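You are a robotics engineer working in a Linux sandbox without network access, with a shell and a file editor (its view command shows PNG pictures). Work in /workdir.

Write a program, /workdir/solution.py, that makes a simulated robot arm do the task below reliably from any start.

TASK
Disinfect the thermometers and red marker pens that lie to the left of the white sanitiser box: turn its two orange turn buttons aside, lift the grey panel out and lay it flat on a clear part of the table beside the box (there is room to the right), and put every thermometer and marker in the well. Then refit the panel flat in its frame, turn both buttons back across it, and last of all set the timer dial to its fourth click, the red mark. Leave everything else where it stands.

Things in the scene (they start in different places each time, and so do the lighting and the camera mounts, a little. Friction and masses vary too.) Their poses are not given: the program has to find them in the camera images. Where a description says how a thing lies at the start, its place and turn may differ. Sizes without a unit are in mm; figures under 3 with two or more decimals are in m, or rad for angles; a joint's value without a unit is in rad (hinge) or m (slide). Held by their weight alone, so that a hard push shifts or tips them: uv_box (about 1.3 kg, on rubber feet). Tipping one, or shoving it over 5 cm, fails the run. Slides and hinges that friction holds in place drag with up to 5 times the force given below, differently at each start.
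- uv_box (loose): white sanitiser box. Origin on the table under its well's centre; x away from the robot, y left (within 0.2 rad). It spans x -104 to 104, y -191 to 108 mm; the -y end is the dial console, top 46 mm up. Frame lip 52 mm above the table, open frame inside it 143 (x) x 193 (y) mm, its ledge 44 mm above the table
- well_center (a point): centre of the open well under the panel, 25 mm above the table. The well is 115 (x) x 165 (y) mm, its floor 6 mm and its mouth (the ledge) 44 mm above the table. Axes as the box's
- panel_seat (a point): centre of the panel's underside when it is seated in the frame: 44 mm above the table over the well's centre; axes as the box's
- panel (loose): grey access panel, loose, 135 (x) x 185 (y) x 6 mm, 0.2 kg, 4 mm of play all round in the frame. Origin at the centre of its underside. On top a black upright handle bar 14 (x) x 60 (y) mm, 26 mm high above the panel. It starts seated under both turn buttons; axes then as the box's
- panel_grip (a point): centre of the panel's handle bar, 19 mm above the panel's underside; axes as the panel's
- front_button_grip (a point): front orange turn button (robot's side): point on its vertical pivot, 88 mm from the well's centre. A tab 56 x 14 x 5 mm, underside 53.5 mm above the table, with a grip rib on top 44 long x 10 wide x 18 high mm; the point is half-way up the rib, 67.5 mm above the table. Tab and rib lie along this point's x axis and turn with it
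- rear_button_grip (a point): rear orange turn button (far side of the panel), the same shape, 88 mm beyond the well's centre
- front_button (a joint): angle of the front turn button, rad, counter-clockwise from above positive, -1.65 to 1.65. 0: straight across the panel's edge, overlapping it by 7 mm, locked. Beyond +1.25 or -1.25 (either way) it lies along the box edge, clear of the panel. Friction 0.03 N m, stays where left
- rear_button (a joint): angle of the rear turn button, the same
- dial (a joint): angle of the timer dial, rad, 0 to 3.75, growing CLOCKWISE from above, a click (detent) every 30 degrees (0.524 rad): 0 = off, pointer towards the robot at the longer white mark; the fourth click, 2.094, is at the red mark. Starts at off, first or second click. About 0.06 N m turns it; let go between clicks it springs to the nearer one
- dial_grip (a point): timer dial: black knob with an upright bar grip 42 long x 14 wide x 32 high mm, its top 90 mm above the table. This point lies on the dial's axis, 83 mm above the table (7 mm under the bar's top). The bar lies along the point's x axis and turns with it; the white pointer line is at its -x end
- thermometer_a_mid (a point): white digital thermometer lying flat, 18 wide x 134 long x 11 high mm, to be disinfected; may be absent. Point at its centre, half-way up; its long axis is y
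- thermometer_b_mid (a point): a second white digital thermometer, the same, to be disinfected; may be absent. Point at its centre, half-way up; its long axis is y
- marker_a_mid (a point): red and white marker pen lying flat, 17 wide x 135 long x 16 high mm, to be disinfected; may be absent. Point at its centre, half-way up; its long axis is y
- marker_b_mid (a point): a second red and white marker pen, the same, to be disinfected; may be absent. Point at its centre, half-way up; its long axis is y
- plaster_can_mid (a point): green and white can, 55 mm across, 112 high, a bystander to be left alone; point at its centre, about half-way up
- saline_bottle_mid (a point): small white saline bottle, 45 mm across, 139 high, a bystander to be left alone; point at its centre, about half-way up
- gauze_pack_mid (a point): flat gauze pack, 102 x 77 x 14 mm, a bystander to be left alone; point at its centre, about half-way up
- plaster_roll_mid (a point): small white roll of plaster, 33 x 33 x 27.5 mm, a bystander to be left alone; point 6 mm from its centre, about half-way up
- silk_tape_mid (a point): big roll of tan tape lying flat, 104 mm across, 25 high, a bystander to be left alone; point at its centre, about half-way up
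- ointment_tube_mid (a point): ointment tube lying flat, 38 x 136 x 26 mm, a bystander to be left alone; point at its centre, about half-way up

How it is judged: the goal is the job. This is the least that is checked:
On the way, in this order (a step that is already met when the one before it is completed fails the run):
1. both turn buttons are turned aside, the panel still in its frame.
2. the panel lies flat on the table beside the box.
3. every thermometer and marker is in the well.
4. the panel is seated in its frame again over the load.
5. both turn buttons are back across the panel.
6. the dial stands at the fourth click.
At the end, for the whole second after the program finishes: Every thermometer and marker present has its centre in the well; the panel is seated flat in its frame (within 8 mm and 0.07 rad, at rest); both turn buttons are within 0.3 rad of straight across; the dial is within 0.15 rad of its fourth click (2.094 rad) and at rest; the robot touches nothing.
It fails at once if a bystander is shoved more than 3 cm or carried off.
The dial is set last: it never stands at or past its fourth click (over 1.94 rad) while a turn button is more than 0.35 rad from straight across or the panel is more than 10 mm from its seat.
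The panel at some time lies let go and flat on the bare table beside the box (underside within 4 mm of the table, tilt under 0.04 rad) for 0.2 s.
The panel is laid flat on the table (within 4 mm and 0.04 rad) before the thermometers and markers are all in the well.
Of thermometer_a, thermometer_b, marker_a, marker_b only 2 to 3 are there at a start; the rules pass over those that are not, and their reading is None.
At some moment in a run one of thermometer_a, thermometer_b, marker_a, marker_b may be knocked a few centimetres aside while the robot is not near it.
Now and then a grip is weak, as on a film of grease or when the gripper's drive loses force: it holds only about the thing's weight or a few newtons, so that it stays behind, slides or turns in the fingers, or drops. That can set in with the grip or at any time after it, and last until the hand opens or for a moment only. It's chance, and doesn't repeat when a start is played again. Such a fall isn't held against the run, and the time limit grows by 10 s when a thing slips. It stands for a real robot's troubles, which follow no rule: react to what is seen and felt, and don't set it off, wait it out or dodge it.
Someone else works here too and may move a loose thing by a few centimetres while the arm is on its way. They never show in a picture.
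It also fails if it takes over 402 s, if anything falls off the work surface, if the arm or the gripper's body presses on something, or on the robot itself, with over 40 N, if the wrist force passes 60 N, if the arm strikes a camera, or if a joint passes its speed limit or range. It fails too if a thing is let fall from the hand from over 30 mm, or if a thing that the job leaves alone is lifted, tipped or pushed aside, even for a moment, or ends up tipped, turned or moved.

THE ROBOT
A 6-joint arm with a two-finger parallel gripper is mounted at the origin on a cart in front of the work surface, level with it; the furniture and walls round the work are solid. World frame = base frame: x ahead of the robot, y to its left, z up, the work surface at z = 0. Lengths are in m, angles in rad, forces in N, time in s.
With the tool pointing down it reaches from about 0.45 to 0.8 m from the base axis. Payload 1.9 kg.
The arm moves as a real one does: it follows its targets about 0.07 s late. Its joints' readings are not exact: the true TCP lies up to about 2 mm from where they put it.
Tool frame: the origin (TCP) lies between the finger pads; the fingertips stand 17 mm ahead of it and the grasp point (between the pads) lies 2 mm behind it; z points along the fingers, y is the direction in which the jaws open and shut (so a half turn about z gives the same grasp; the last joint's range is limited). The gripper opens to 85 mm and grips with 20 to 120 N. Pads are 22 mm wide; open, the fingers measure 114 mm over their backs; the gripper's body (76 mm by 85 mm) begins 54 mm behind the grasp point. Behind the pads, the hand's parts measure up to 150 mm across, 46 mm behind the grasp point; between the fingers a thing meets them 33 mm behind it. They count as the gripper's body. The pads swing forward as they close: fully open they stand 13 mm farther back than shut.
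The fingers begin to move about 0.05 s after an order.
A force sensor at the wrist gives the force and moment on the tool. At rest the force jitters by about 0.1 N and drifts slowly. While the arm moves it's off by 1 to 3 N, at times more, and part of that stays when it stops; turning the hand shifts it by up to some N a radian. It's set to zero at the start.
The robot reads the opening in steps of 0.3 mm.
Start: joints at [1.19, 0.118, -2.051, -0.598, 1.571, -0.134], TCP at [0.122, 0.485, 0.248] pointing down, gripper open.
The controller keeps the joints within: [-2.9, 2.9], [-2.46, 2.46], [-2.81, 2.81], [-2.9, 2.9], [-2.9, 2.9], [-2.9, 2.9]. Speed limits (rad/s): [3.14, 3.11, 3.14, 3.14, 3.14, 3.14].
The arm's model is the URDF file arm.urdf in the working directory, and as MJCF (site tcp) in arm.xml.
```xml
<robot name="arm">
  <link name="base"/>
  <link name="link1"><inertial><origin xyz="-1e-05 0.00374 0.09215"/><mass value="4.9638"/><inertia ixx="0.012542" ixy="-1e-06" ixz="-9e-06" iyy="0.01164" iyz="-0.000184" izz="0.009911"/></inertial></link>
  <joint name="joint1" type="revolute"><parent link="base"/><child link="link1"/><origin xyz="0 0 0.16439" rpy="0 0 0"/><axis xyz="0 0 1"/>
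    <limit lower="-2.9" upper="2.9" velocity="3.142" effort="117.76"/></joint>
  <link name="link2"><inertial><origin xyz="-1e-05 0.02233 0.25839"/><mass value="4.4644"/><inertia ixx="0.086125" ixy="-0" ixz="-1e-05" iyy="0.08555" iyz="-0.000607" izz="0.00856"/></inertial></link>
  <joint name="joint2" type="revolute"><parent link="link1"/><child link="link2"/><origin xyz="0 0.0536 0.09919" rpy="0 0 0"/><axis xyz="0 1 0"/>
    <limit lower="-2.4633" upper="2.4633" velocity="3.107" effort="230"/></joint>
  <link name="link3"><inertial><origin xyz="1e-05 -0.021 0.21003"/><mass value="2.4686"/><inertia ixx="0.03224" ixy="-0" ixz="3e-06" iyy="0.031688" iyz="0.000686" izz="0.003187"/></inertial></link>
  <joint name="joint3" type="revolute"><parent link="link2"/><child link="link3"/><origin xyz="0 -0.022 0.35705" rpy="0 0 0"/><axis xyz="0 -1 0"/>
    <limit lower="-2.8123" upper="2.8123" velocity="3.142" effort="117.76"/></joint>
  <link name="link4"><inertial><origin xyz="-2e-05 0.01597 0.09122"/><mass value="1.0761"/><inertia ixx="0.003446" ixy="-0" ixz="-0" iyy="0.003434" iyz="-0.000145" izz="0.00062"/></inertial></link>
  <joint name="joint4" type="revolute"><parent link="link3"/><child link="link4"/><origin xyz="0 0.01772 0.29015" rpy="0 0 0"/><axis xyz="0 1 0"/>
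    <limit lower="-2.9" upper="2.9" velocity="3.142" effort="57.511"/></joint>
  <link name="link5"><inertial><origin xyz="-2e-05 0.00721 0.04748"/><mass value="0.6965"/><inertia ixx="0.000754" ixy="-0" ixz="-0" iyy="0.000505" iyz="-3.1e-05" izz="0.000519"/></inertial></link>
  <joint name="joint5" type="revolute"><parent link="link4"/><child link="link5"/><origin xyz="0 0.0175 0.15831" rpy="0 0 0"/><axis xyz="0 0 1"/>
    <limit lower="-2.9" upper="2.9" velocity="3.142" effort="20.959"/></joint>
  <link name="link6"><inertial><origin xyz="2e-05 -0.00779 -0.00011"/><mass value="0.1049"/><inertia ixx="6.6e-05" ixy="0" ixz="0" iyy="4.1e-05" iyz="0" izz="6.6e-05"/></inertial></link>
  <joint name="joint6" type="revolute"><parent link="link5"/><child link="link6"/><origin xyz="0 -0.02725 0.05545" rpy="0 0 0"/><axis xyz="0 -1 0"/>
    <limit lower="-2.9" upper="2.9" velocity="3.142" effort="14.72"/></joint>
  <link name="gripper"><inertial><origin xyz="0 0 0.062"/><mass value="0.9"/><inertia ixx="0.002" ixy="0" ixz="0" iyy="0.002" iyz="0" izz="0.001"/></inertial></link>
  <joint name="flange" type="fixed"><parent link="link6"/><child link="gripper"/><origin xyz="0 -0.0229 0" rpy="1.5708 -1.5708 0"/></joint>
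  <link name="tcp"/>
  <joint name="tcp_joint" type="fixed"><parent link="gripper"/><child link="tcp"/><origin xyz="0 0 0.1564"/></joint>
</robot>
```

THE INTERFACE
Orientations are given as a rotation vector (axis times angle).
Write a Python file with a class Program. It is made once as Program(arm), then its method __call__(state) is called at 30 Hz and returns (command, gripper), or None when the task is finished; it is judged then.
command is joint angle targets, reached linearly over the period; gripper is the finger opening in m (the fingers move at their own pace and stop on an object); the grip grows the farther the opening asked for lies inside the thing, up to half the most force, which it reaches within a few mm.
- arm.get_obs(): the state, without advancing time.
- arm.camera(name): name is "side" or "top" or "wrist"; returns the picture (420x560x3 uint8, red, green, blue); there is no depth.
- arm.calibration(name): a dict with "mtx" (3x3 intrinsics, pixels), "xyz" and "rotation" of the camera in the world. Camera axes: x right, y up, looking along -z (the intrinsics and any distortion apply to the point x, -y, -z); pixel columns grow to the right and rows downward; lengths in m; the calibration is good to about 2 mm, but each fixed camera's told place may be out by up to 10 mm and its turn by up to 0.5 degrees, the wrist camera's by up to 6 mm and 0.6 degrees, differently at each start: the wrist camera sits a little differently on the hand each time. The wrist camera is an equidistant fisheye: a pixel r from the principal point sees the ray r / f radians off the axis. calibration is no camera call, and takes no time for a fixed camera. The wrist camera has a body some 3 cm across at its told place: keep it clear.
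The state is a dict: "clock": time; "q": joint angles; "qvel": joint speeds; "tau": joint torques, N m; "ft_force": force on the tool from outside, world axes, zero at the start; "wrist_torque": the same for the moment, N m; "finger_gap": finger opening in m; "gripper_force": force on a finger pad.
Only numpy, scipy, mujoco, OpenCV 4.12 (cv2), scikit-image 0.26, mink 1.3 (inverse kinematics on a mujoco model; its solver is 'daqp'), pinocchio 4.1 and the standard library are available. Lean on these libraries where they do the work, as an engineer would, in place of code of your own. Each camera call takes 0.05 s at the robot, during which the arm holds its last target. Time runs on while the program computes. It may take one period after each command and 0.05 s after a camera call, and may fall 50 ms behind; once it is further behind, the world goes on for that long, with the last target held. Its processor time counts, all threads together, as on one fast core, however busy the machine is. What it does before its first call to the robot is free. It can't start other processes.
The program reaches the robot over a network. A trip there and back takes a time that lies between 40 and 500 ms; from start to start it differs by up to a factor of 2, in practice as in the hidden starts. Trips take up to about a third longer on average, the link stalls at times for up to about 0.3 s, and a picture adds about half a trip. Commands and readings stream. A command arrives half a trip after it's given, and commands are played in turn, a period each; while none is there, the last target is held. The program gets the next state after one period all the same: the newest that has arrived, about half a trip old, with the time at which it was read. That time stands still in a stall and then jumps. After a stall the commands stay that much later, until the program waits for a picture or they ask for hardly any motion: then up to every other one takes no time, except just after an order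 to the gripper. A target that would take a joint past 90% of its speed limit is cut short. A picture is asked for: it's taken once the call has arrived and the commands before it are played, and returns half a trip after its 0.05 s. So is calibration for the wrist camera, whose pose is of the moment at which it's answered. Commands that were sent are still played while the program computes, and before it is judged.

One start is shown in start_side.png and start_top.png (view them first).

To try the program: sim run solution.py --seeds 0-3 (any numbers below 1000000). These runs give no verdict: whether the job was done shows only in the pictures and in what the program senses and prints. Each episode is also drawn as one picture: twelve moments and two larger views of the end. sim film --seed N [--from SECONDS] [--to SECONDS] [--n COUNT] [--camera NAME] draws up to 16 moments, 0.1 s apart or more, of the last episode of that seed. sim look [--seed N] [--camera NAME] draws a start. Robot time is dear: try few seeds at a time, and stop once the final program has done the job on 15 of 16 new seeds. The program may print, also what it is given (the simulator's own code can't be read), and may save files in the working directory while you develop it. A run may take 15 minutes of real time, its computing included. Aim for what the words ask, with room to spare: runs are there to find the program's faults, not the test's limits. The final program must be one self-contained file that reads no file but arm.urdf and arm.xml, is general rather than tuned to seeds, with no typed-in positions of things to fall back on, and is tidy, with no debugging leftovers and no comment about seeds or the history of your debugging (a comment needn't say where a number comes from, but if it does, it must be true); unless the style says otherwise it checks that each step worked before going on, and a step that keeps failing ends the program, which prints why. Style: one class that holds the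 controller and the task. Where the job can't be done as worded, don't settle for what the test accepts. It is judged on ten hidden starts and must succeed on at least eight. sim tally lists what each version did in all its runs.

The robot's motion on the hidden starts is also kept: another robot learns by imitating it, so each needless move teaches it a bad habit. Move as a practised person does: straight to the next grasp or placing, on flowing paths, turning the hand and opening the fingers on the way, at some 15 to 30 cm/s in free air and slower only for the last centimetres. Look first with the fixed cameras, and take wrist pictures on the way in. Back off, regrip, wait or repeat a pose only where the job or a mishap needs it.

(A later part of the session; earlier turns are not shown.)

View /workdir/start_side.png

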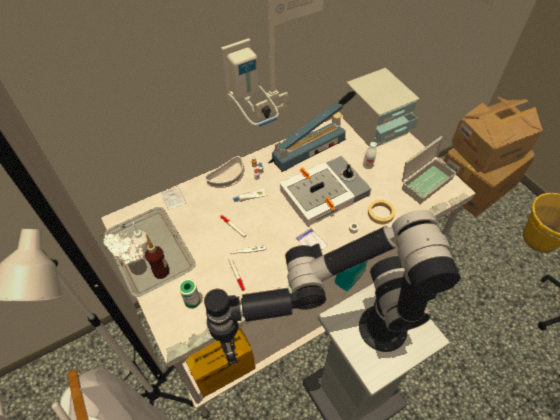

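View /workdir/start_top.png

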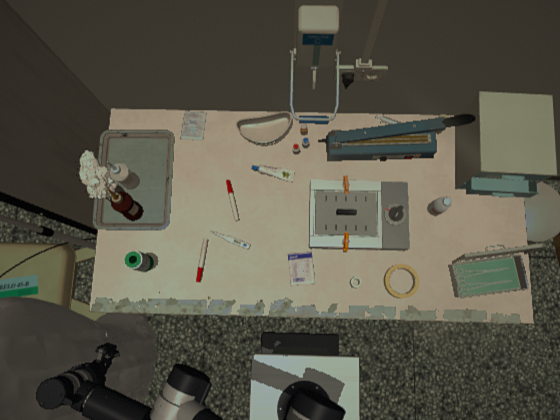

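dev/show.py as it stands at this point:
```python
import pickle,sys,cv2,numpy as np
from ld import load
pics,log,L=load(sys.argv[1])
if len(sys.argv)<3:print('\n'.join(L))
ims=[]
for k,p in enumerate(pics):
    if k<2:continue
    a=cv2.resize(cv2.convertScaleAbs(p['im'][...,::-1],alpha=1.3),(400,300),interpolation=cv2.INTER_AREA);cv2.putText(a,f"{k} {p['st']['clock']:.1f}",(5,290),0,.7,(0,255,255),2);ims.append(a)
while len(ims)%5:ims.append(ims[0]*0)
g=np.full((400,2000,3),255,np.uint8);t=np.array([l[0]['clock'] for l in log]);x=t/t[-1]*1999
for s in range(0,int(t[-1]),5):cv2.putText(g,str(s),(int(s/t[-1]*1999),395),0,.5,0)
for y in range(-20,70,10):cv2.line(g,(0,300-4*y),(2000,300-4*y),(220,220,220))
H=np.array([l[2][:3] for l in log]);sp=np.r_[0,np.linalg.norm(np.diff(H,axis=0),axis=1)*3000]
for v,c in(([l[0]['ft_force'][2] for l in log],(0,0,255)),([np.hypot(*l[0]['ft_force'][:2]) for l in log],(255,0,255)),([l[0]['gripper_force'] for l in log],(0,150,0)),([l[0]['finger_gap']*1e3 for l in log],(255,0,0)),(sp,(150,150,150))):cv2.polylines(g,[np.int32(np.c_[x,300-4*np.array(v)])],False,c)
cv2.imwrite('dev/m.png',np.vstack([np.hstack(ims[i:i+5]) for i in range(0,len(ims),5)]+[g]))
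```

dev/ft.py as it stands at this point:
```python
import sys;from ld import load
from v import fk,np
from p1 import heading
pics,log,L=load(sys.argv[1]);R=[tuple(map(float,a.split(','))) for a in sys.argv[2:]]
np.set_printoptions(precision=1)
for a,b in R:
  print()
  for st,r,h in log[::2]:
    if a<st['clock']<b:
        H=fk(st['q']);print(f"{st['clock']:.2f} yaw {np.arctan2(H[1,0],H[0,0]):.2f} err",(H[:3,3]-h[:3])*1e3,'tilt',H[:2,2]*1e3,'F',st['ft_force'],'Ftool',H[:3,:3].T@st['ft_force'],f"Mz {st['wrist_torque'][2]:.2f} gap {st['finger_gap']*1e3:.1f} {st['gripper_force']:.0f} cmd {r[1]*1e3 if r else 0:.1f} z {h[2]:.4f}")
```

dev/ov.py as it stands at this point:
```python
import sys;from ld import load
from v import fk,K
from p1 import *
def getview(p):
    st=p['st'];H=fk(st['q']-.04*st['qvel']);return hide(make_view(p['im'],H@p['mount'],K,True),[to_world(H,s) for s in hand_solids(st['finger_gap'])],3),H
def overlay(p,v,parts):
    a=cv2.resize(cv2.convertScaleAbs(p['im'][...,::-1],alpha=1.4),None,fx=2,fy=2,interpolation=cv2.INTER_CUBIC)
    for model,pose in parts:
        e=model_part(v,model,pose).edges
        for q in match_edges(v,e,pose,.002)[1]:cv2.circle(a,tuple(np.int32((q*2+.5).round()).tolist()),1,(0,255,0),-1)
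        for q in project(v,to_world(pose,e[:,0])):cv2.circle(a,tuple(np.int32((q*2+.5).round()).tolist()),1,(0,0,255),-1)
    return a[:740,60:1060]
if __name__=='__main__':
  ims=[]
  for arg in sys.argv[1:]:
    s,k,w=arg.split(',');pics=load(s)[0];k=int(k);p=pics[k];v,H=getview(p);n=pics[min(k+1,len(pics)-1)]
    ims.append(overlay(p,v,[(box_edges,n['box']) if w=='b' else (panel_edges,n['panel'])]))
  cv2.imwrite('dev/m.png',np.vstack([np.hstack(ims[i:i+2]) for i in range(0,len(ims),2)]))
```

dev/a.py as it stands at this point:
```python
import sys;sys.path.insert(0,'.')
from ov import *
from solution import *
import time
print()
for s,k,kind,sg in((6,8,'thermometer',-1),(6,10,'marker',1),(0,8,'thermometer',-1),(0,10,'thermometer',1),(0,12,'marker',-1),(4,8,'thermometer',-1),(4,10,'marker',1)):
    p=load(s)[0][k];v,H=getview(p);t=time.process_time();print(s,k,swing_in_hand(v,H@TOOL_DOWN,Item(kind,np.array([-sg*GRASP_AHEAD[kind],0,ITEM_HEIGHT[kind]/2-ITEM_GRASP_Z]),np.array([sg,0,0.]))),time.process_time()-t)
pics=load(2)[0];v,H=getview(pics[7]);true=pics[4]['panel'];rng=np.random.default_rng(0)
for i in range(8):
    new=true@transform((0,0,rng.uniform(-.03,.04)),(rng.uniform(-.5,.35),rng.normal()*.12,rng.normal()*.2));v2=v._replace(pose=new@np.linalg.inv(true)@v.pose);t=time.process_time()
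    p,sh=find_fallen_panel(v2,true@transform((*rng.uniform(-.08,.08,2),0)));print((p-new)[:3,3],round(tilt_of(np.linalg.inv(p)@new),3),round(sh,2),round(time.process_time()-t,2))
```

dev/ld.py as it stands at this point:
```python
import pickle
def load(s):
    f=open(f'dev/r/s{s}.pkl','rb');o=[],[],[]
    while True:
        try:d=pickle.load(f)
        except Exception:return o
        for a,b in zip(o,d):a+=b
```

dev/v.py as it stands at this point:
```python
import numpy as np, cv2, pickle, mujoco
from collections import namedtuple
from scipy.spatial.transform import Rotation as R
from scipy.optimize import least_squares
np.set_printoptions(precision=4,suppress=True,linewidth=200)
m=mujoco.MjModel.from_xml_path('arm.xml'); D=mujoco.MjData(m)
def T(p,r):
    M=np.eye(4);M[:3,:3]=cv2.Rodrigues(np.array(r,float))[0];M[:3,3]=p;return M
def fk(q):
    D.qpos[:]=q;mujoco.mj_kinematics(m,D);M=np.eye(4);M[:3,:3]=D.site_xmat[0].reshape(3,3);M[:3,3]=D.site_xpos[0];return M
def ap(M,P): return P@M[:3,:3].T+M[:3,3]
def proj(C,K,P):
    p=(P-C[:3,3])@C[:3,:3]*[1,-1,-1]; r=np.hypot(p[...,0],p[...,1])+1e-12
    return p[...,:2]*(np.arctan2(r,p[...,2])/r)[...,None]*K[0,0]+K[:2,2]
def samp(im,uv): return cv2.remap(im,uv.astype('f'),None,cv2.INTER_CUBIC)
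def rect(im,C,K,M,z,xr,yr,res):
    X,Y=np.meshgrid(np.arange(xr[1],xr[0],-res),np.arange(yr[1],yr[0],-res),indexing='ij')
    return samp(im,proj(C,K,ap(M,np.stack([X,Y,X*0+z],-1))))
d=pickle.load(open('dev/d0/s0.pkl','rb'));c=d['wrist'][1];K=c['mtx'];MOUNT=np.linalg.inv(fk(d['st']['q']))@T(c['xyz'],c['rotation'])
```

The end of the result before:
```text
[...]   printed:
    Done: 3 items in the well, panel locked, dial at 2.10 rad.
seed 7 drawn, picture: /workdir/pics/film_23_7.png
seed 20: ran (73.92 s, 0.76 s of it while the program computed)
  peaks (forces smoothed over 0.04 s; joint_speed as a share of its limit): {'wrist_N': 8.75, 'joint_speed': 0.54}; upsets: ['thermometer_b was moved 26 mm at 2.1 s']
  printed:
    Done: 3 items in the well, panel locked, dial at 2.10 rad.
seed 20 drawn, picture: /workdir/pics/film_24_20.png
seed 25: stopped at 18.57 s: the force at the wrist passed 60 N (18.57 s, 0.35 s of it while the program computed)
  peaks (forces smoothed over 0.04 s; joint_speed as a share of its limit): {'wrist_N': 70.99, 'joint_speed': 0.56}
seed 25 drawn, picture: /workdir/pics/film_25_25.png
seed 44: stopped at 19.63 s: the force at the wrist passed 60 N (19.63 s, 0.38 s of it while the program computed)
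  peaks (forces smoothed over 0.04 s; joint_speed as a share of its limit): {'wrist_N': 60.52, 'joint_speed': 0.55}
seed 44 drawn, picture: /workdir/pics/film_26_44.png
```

```bash
cd /workdir; python3 dev/show.py 25 | tail -8;python3 dev/show.py 44 | tail -8; python3 dev/ft.py 44 18.5,20 | tail -5; python3 -c "
import cv2,numpy as np
cv2.imwrite('dev/m2.png',np.vstack([cv2.imread(f)[675:] for f in('pics/film_25_25.png','pics/film_26_44.png')]))"; python3 dev/show.py 2 | grep -A1 -E '^2[0-4]\.'; python3 dev/show.py 5 q
```

View /workdir/dev/m2.png

View /workdir/dev/m.png

```text
      button_angle ('rear', -0.108)
14.4 pic4 wrist hand [ 0.5845 -0.0714  0.139  -1.6224] qerr 0.0011
      fit ['n209 [ 0.5821 -0.071   0.0447 -0.0323  0.0001] 0.70']
      fit ['n209 [ 0.5819 -0.0711  0.0461 -0.0322  0.    ] 0.70']
      fit ['n209 [ 0.5816 -0.071   0.049  -0.0327  0.0472] 0.77']
      fit ['n264 [ 0.5836 -0.0709  0.0001 -0.0347  0.0003] 0.91']
      button_angle ('front', -1.485)
      button_angle ('rear', -1.428)
      fit ['n209 [ 0.5773 -0.0798  0.0457 -0.0325  0.    ] 0.78']
      fit ['n209 [ 0.5772 -0.0798  0.0467 -0.0321  0.0344] 0.80']
      fit ['n263 [ 0.577  -0.0811  0.0001 -0.0321  0.0001] 0.95']
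      button_angle ('front', -1.472)
      button_angle ('rear', -1.44)
18.7 pic5 wrist hand [ 0.6083  0.3207  0.051  -0.7927] qerr 0.0023
      fit ['n209 [0.6072 0.3197 0.0226 0.7773 0.0023] 0.94']
      fit ['n209 [0.6071 0.3197 0.0227 0.7775 0.0051] 0.93']
19.18 yaw -0.79 err [-0.1  0.9 21.8] tilt [2.1 1. ] F [ 0.2 -0.8 -2.1] Ftool [0.7 0.4 2.1] Mz -0.01 gap 13.4 28 cmd 13.3 z 0.0290
19.23 yaw -0.79 err [ 0.1  1.  20.5] tilt [2.6 1.2] F [-0.1 -0.5 -1.9] Ftool [0.3 0.5 1.9] Mz -0.02 gap 13.4 28 cmd 13.3 z 0.0282
19.30 yaw -0.79 err [ 0.7  1.1 16. ] tilt [4.2 1.8] F [ 0.5 -4.   2. ] Ftool [ 3.3  2.4 -2. ] Mz -0.00 gap 13.4 29 cmd 13.3 z 0.0280
19.37 yaw -0.79 err [0.6 1.1 9.5] tilt [3.4 1.4] F [ 2.1 -2.4  1.3] Ftool [ 3.2  0.2 -1.3] Mz -0.17 gap 13.4 29 cmd 36.0 z 0.0280
19.43 yaw -0.79 err [2.3 1.7 8.1] tilt [9.9 3.6] F [-23.2 -18.1  47.8] Ftool [ -3.2  28.8 -48.1] Mz 0.20 gap 13.4 36 cmd 36.0 z 0.0280
23.5 pic7 wrist hand [ 0.5653  0.3876  0.095  -0.3316] qerr 0.0017
      find_items ['t [0.5694 0.3811 0.0055] [ 0.9397 -0.342 ]', 'm [0.5317 0.3198 0.008 ] [ 0.8083 -0.5887]']
```

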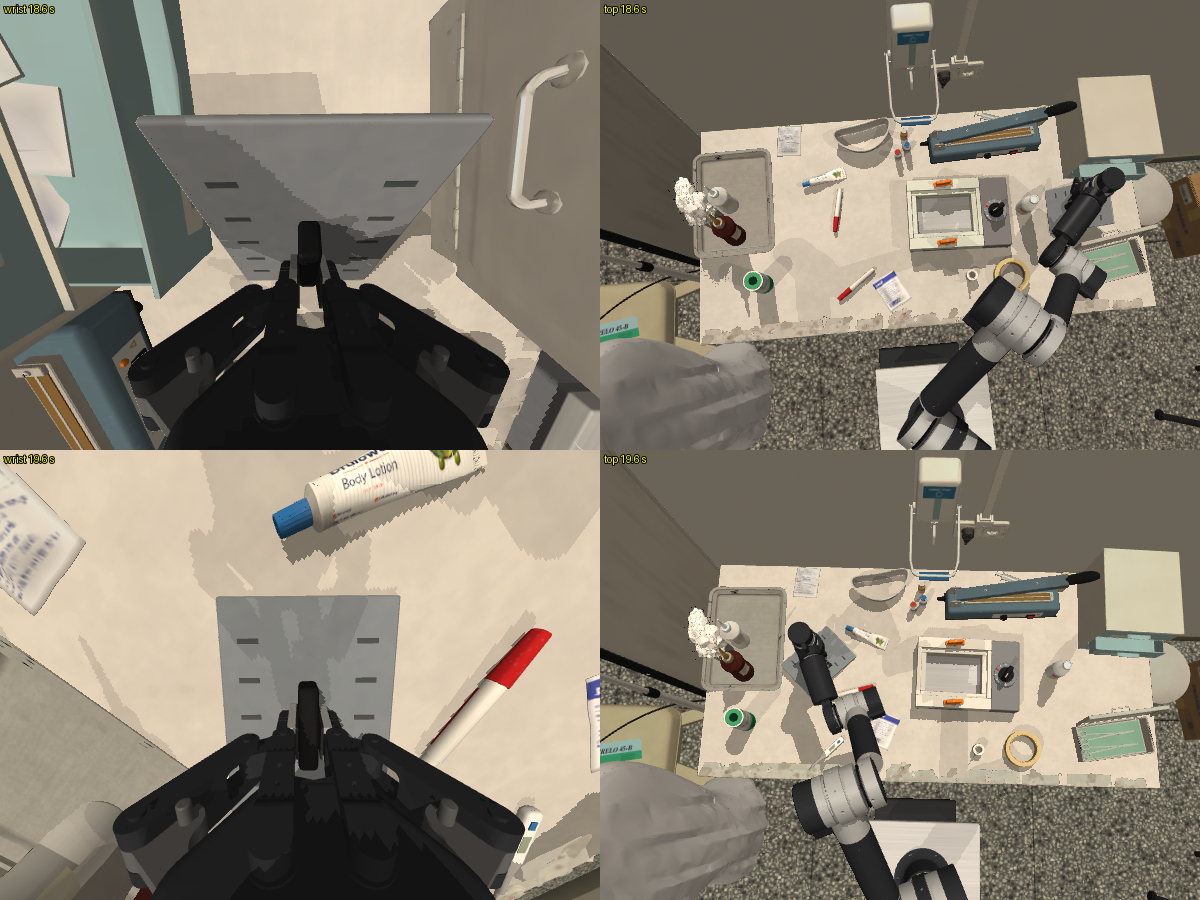

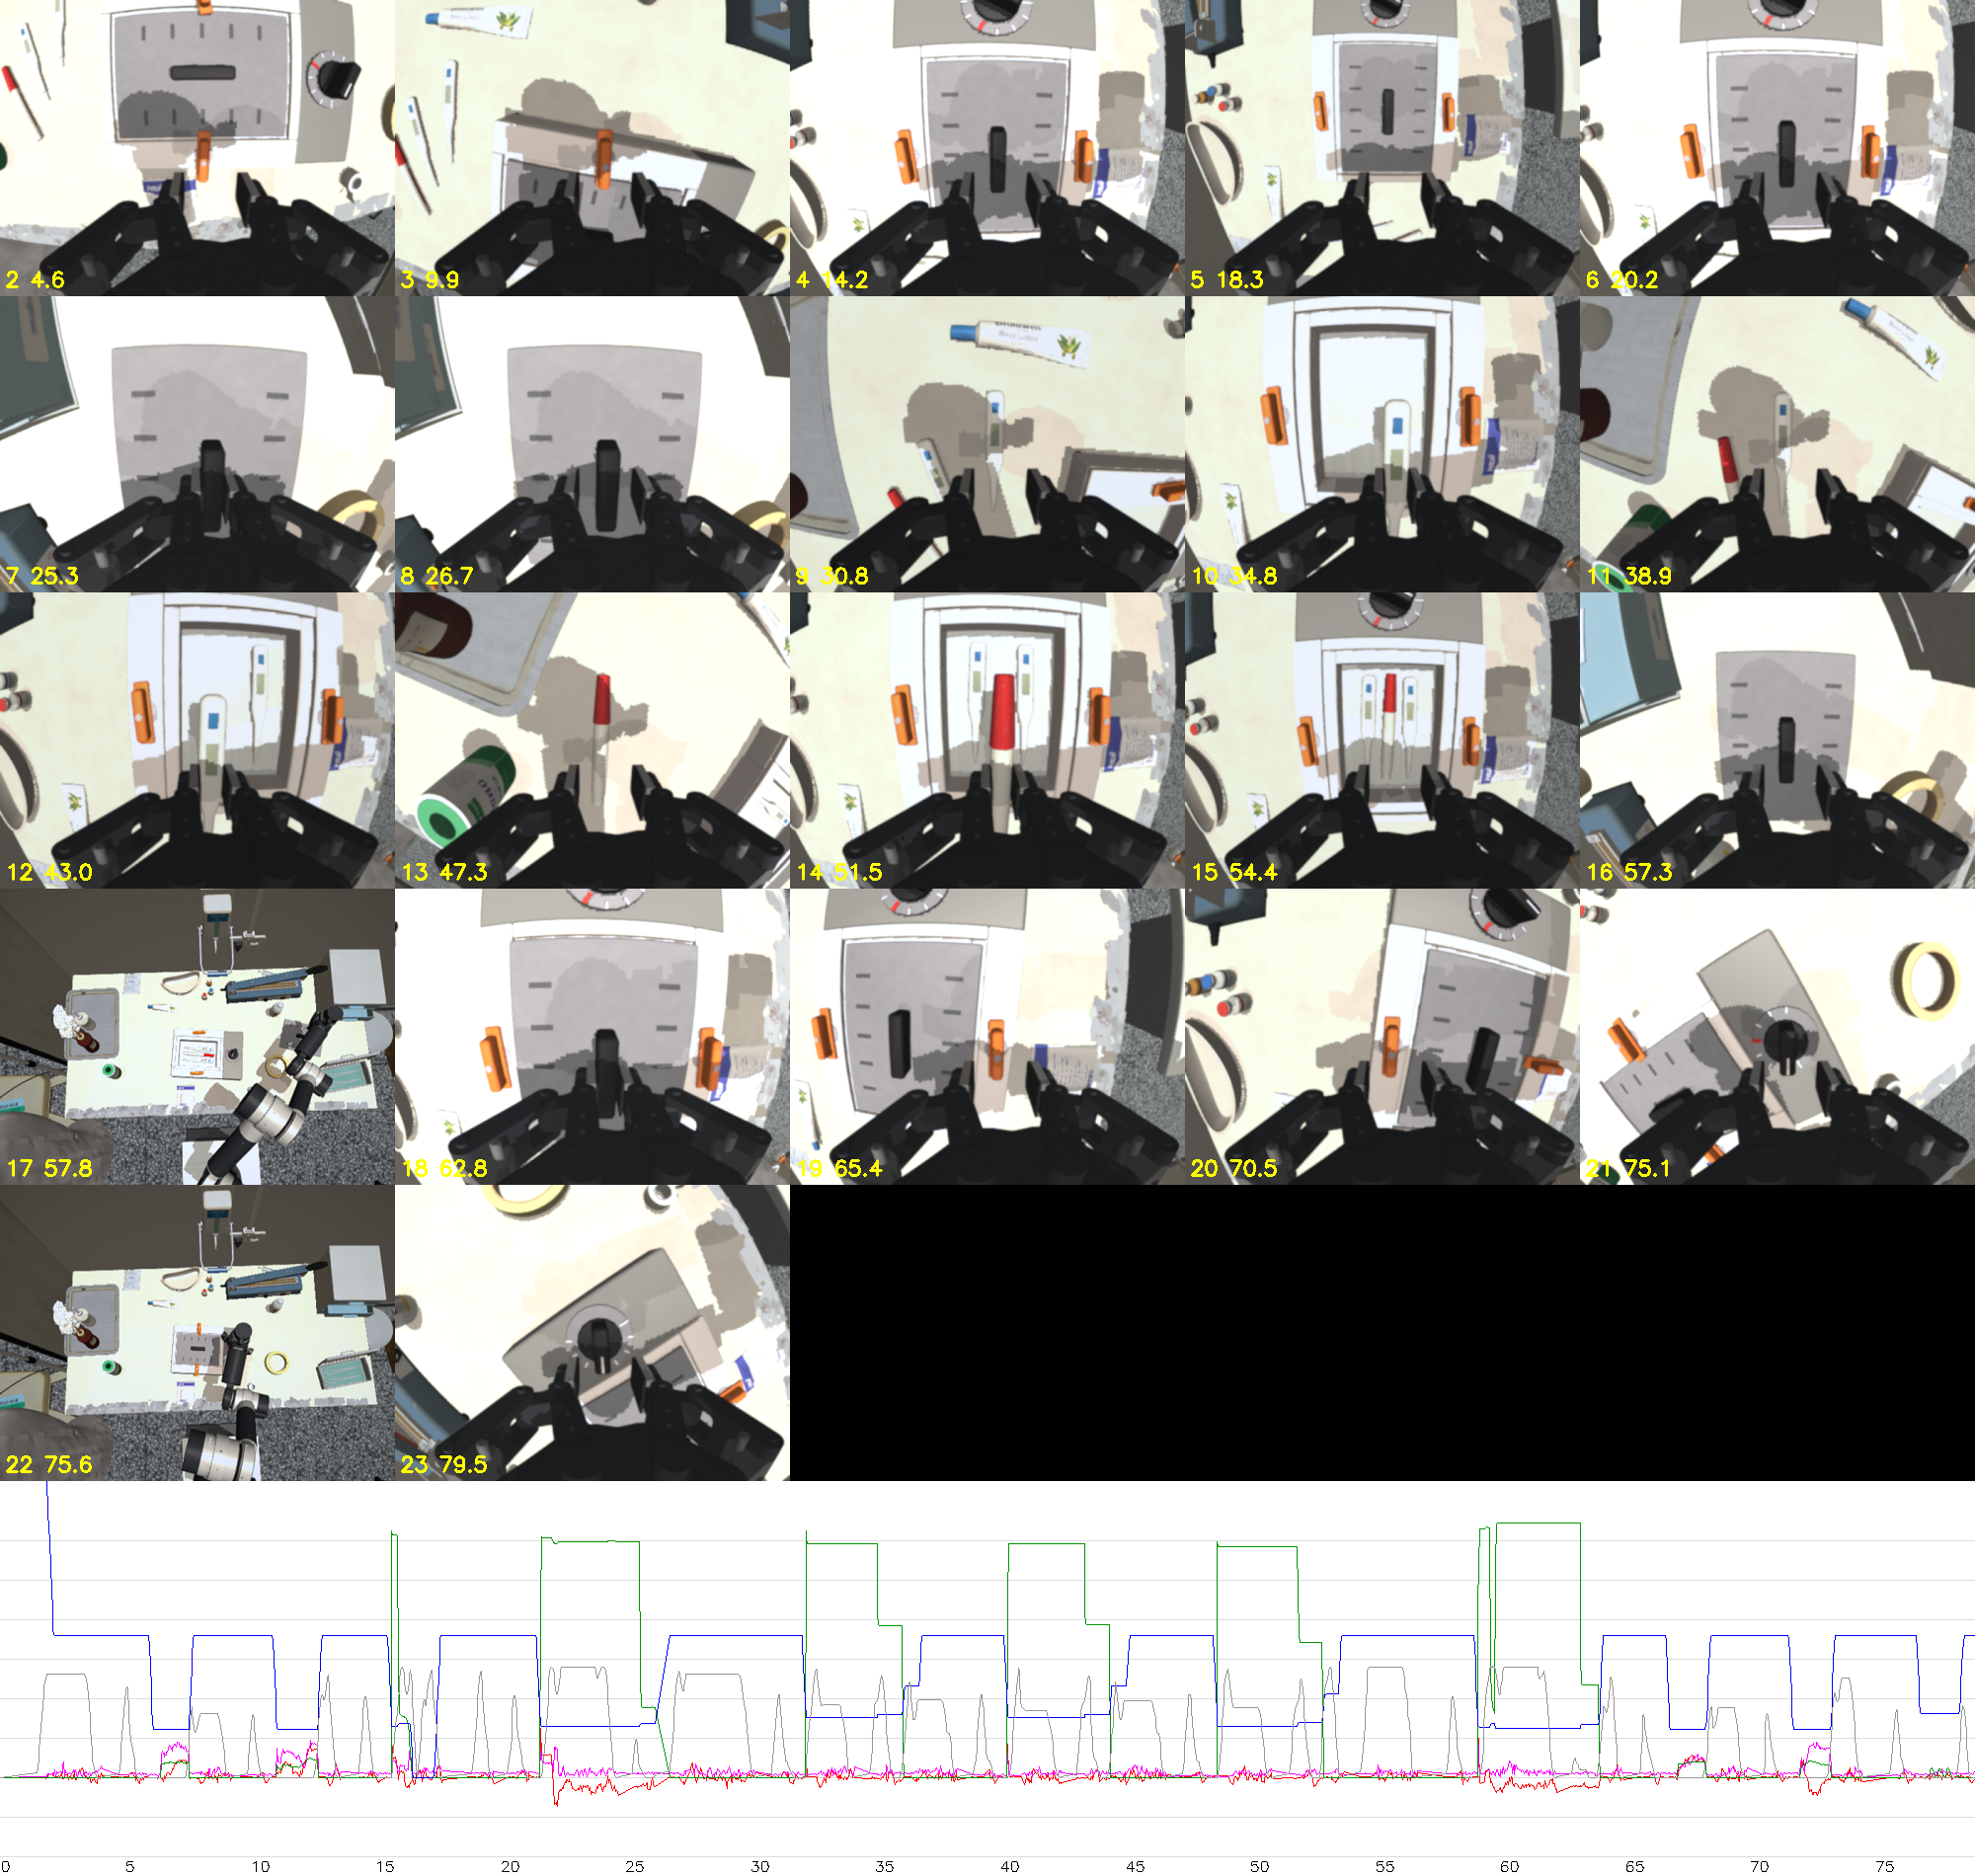

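```bash
cd /workdir; f=$(sim film --seed 25 --from 17.6 --to 18.55 --n 8 --camera wrist | grep -o '/workdir.*png'); cp $f dev/f.png
cat > dev/a.py <<'E'
from ov import *
import pickle
S=pickle.load(open('dev/starts.pkl','rb'))
def views(s):
    top,side=[make_view(S[s][c][0],transform(S[s][c][1]['xyz'],S[s][c][1]['rotation']),S[s][c][1]['mtx'],False) for c in('top','side')]
    box=load(s)[0][3]['box'];return aligned(top,find_box(top),box),aligned(side,find_box(side),box)
rows=[]
for v in views(0):
    r=[]
    for z in(0.0,.06,.12,.18):
        a=np.uint8(np.nan_to_num(sample(v,v.rgb,plane_grid((.35,.8499,-.7,-.2001),z,.001)[::-1,::-1])*220).clip(0,255))[...,::-1].copy()
        for i in range(0,500,50):
            for j in range(0,500,50):cv2.circle(a,(i,j),1,(255,0,255),-1)
        r.append(a)
    rows.append(np.hstack(r))
t,_=views(44);a=np.uint8(np.nan_to_num(sample(t,t.rgb,plane_grid((.35,.8499,.05,.5499),0,.001)[::-1,::-1])*220).clip(0,255))[...,::-1].copy()
cv2.polylines(a,[np.int32([(.55-p[1],.85-p[0]) for p in to_world(flat_pose(.608,.3207,0,.778),np.array([[1,1,0],[1,-1,0],[-1,-1,0],[-1,1,0]])*(.0675,.0925,0))]*np.array(1000))],True,(0,0,255))
rows.append(np.hstack([a]+[cv2.resize(cv2.convertScaleAbs(load(s)[0][k]['im'][...,::-1],alpha=1.4),(750,500)) for s,k in((44,5),(2,14))]))
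cv2.imwrite('dev/m.png',np.vstack(rows))
E
python3 dev/a.py; python3 dev/ft.py 25 17.8,20;  python3 -c "
import sys;sys.path.insert(0,'dev')
from ld import load;from v import fk
l=load(25)[1];print(l[-1][2],[fk(a[0]['q'])[:3,3] for a in l[-9::2]])"
```

View /workdir/dev/m.png

View /workdir/dev/f.png

```text

17.82 yaw -1.61 err [  7.4 109.   39.9] tilt [0.9 4.4] F [ 0.7  0.1 -2.3] Ftool [-0.2 -0.7  2.3] Mz -0.00 gap 12.3 60 cmd 0.0 z 0.1474
17.89 yaw -1.61 err [ 6.5 89.9 58.3] tilt [0.9 4.4] F [-0.2  1.3 -2.5] Ftool [-1.3  0.3  2.6] Mz -0.00 gap 12.3 60 cmd 0.0 z 0.1289
17.94 yaw -1.61 err [ 5.9 75.9 76.9] tilt [1.  4.4] F [-0.6 -0.4 -2.6] Ftool [0.4 0.5 2.6] Mz -0.01 gap 12.3 60 cmd 0.0 z 0.1103
17.99 yaw -1.61 err [ 5.3 61.9 94.9] tilt [1.3 4.2] F [ 0.7  0.7 -2. ] Ftool [-0.7 -0.7  2. ] Mz -0.01 gap 12.3 60 cmd 0.0 z 0.0922
18.06 yaw -1.61 err [  4.8  43.3 109.2] tilt [3.2 2.5] F [ 1.1 -0.5 -1.1] Ftool [ 0.4 -1.2  1.1] Mz -0.01 gap 12.3 60 cmd 0.0 z 0.0764
18.15 yaw -1.61 err [  3.6  21.8 111.4] tilt [3.3 2.4] F [-0.7 -1.1 -1.6] Ftool [1.1 0.7 1.6] Mz -0.01 gap 12.3 60 cmd 0.0 z 0.0644
18.22 yaw -1.61 err [  2.6  11.6 105.3] tilt [1.4 4.2] F [ 0.8 -0.8 -1.6] Ftool [ 0.8 -0.8  1.6] Mz -0.01 gap 12.3 60 cmd 0.0 z 0.0565
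18.28 yaw -1.61 err [ 2.4  5.8 92.3] tilt [1.5 4.1] F [ 0.9 -1.  -1.8] Ftool [ 0.9 -0.9  1.8] Mz -0.01 gap 12.3 60 cmd 0.0 z 0.0525
18.36 yaw -1.61 err [ 3.6  3.5 74.4] tilt [4.6 1.3] F [-1.6  4.4  5.2] Ftool [-4.3  1.7 -5.2] Mz 0.12 gap 12.3 63 cmd 0.0 z 0.0512
18.43 yaw -1.61 err [ 3.7  3.4 56.5] tilt [5.3 0.7] F [2.2 2.1 3.4] Ftool [-2.1 -2.1 -3.4] Mz 0.23 gap 12.3 63 cmd 0.0 z 0.0510
[ 0.5607 -0.4501  0.051  -1.616   0.      0.    ] [array([ 0.5644, -0.4283,  0.1758]), array([ 0.5633, -0.4385,  0.1618]), array([ 0.5631, -0.4443,  0.1448]), array([ 0.5643, -0.4466,  0.1255]), array([ 0.5645, -0.4467,  0.1075])]
```

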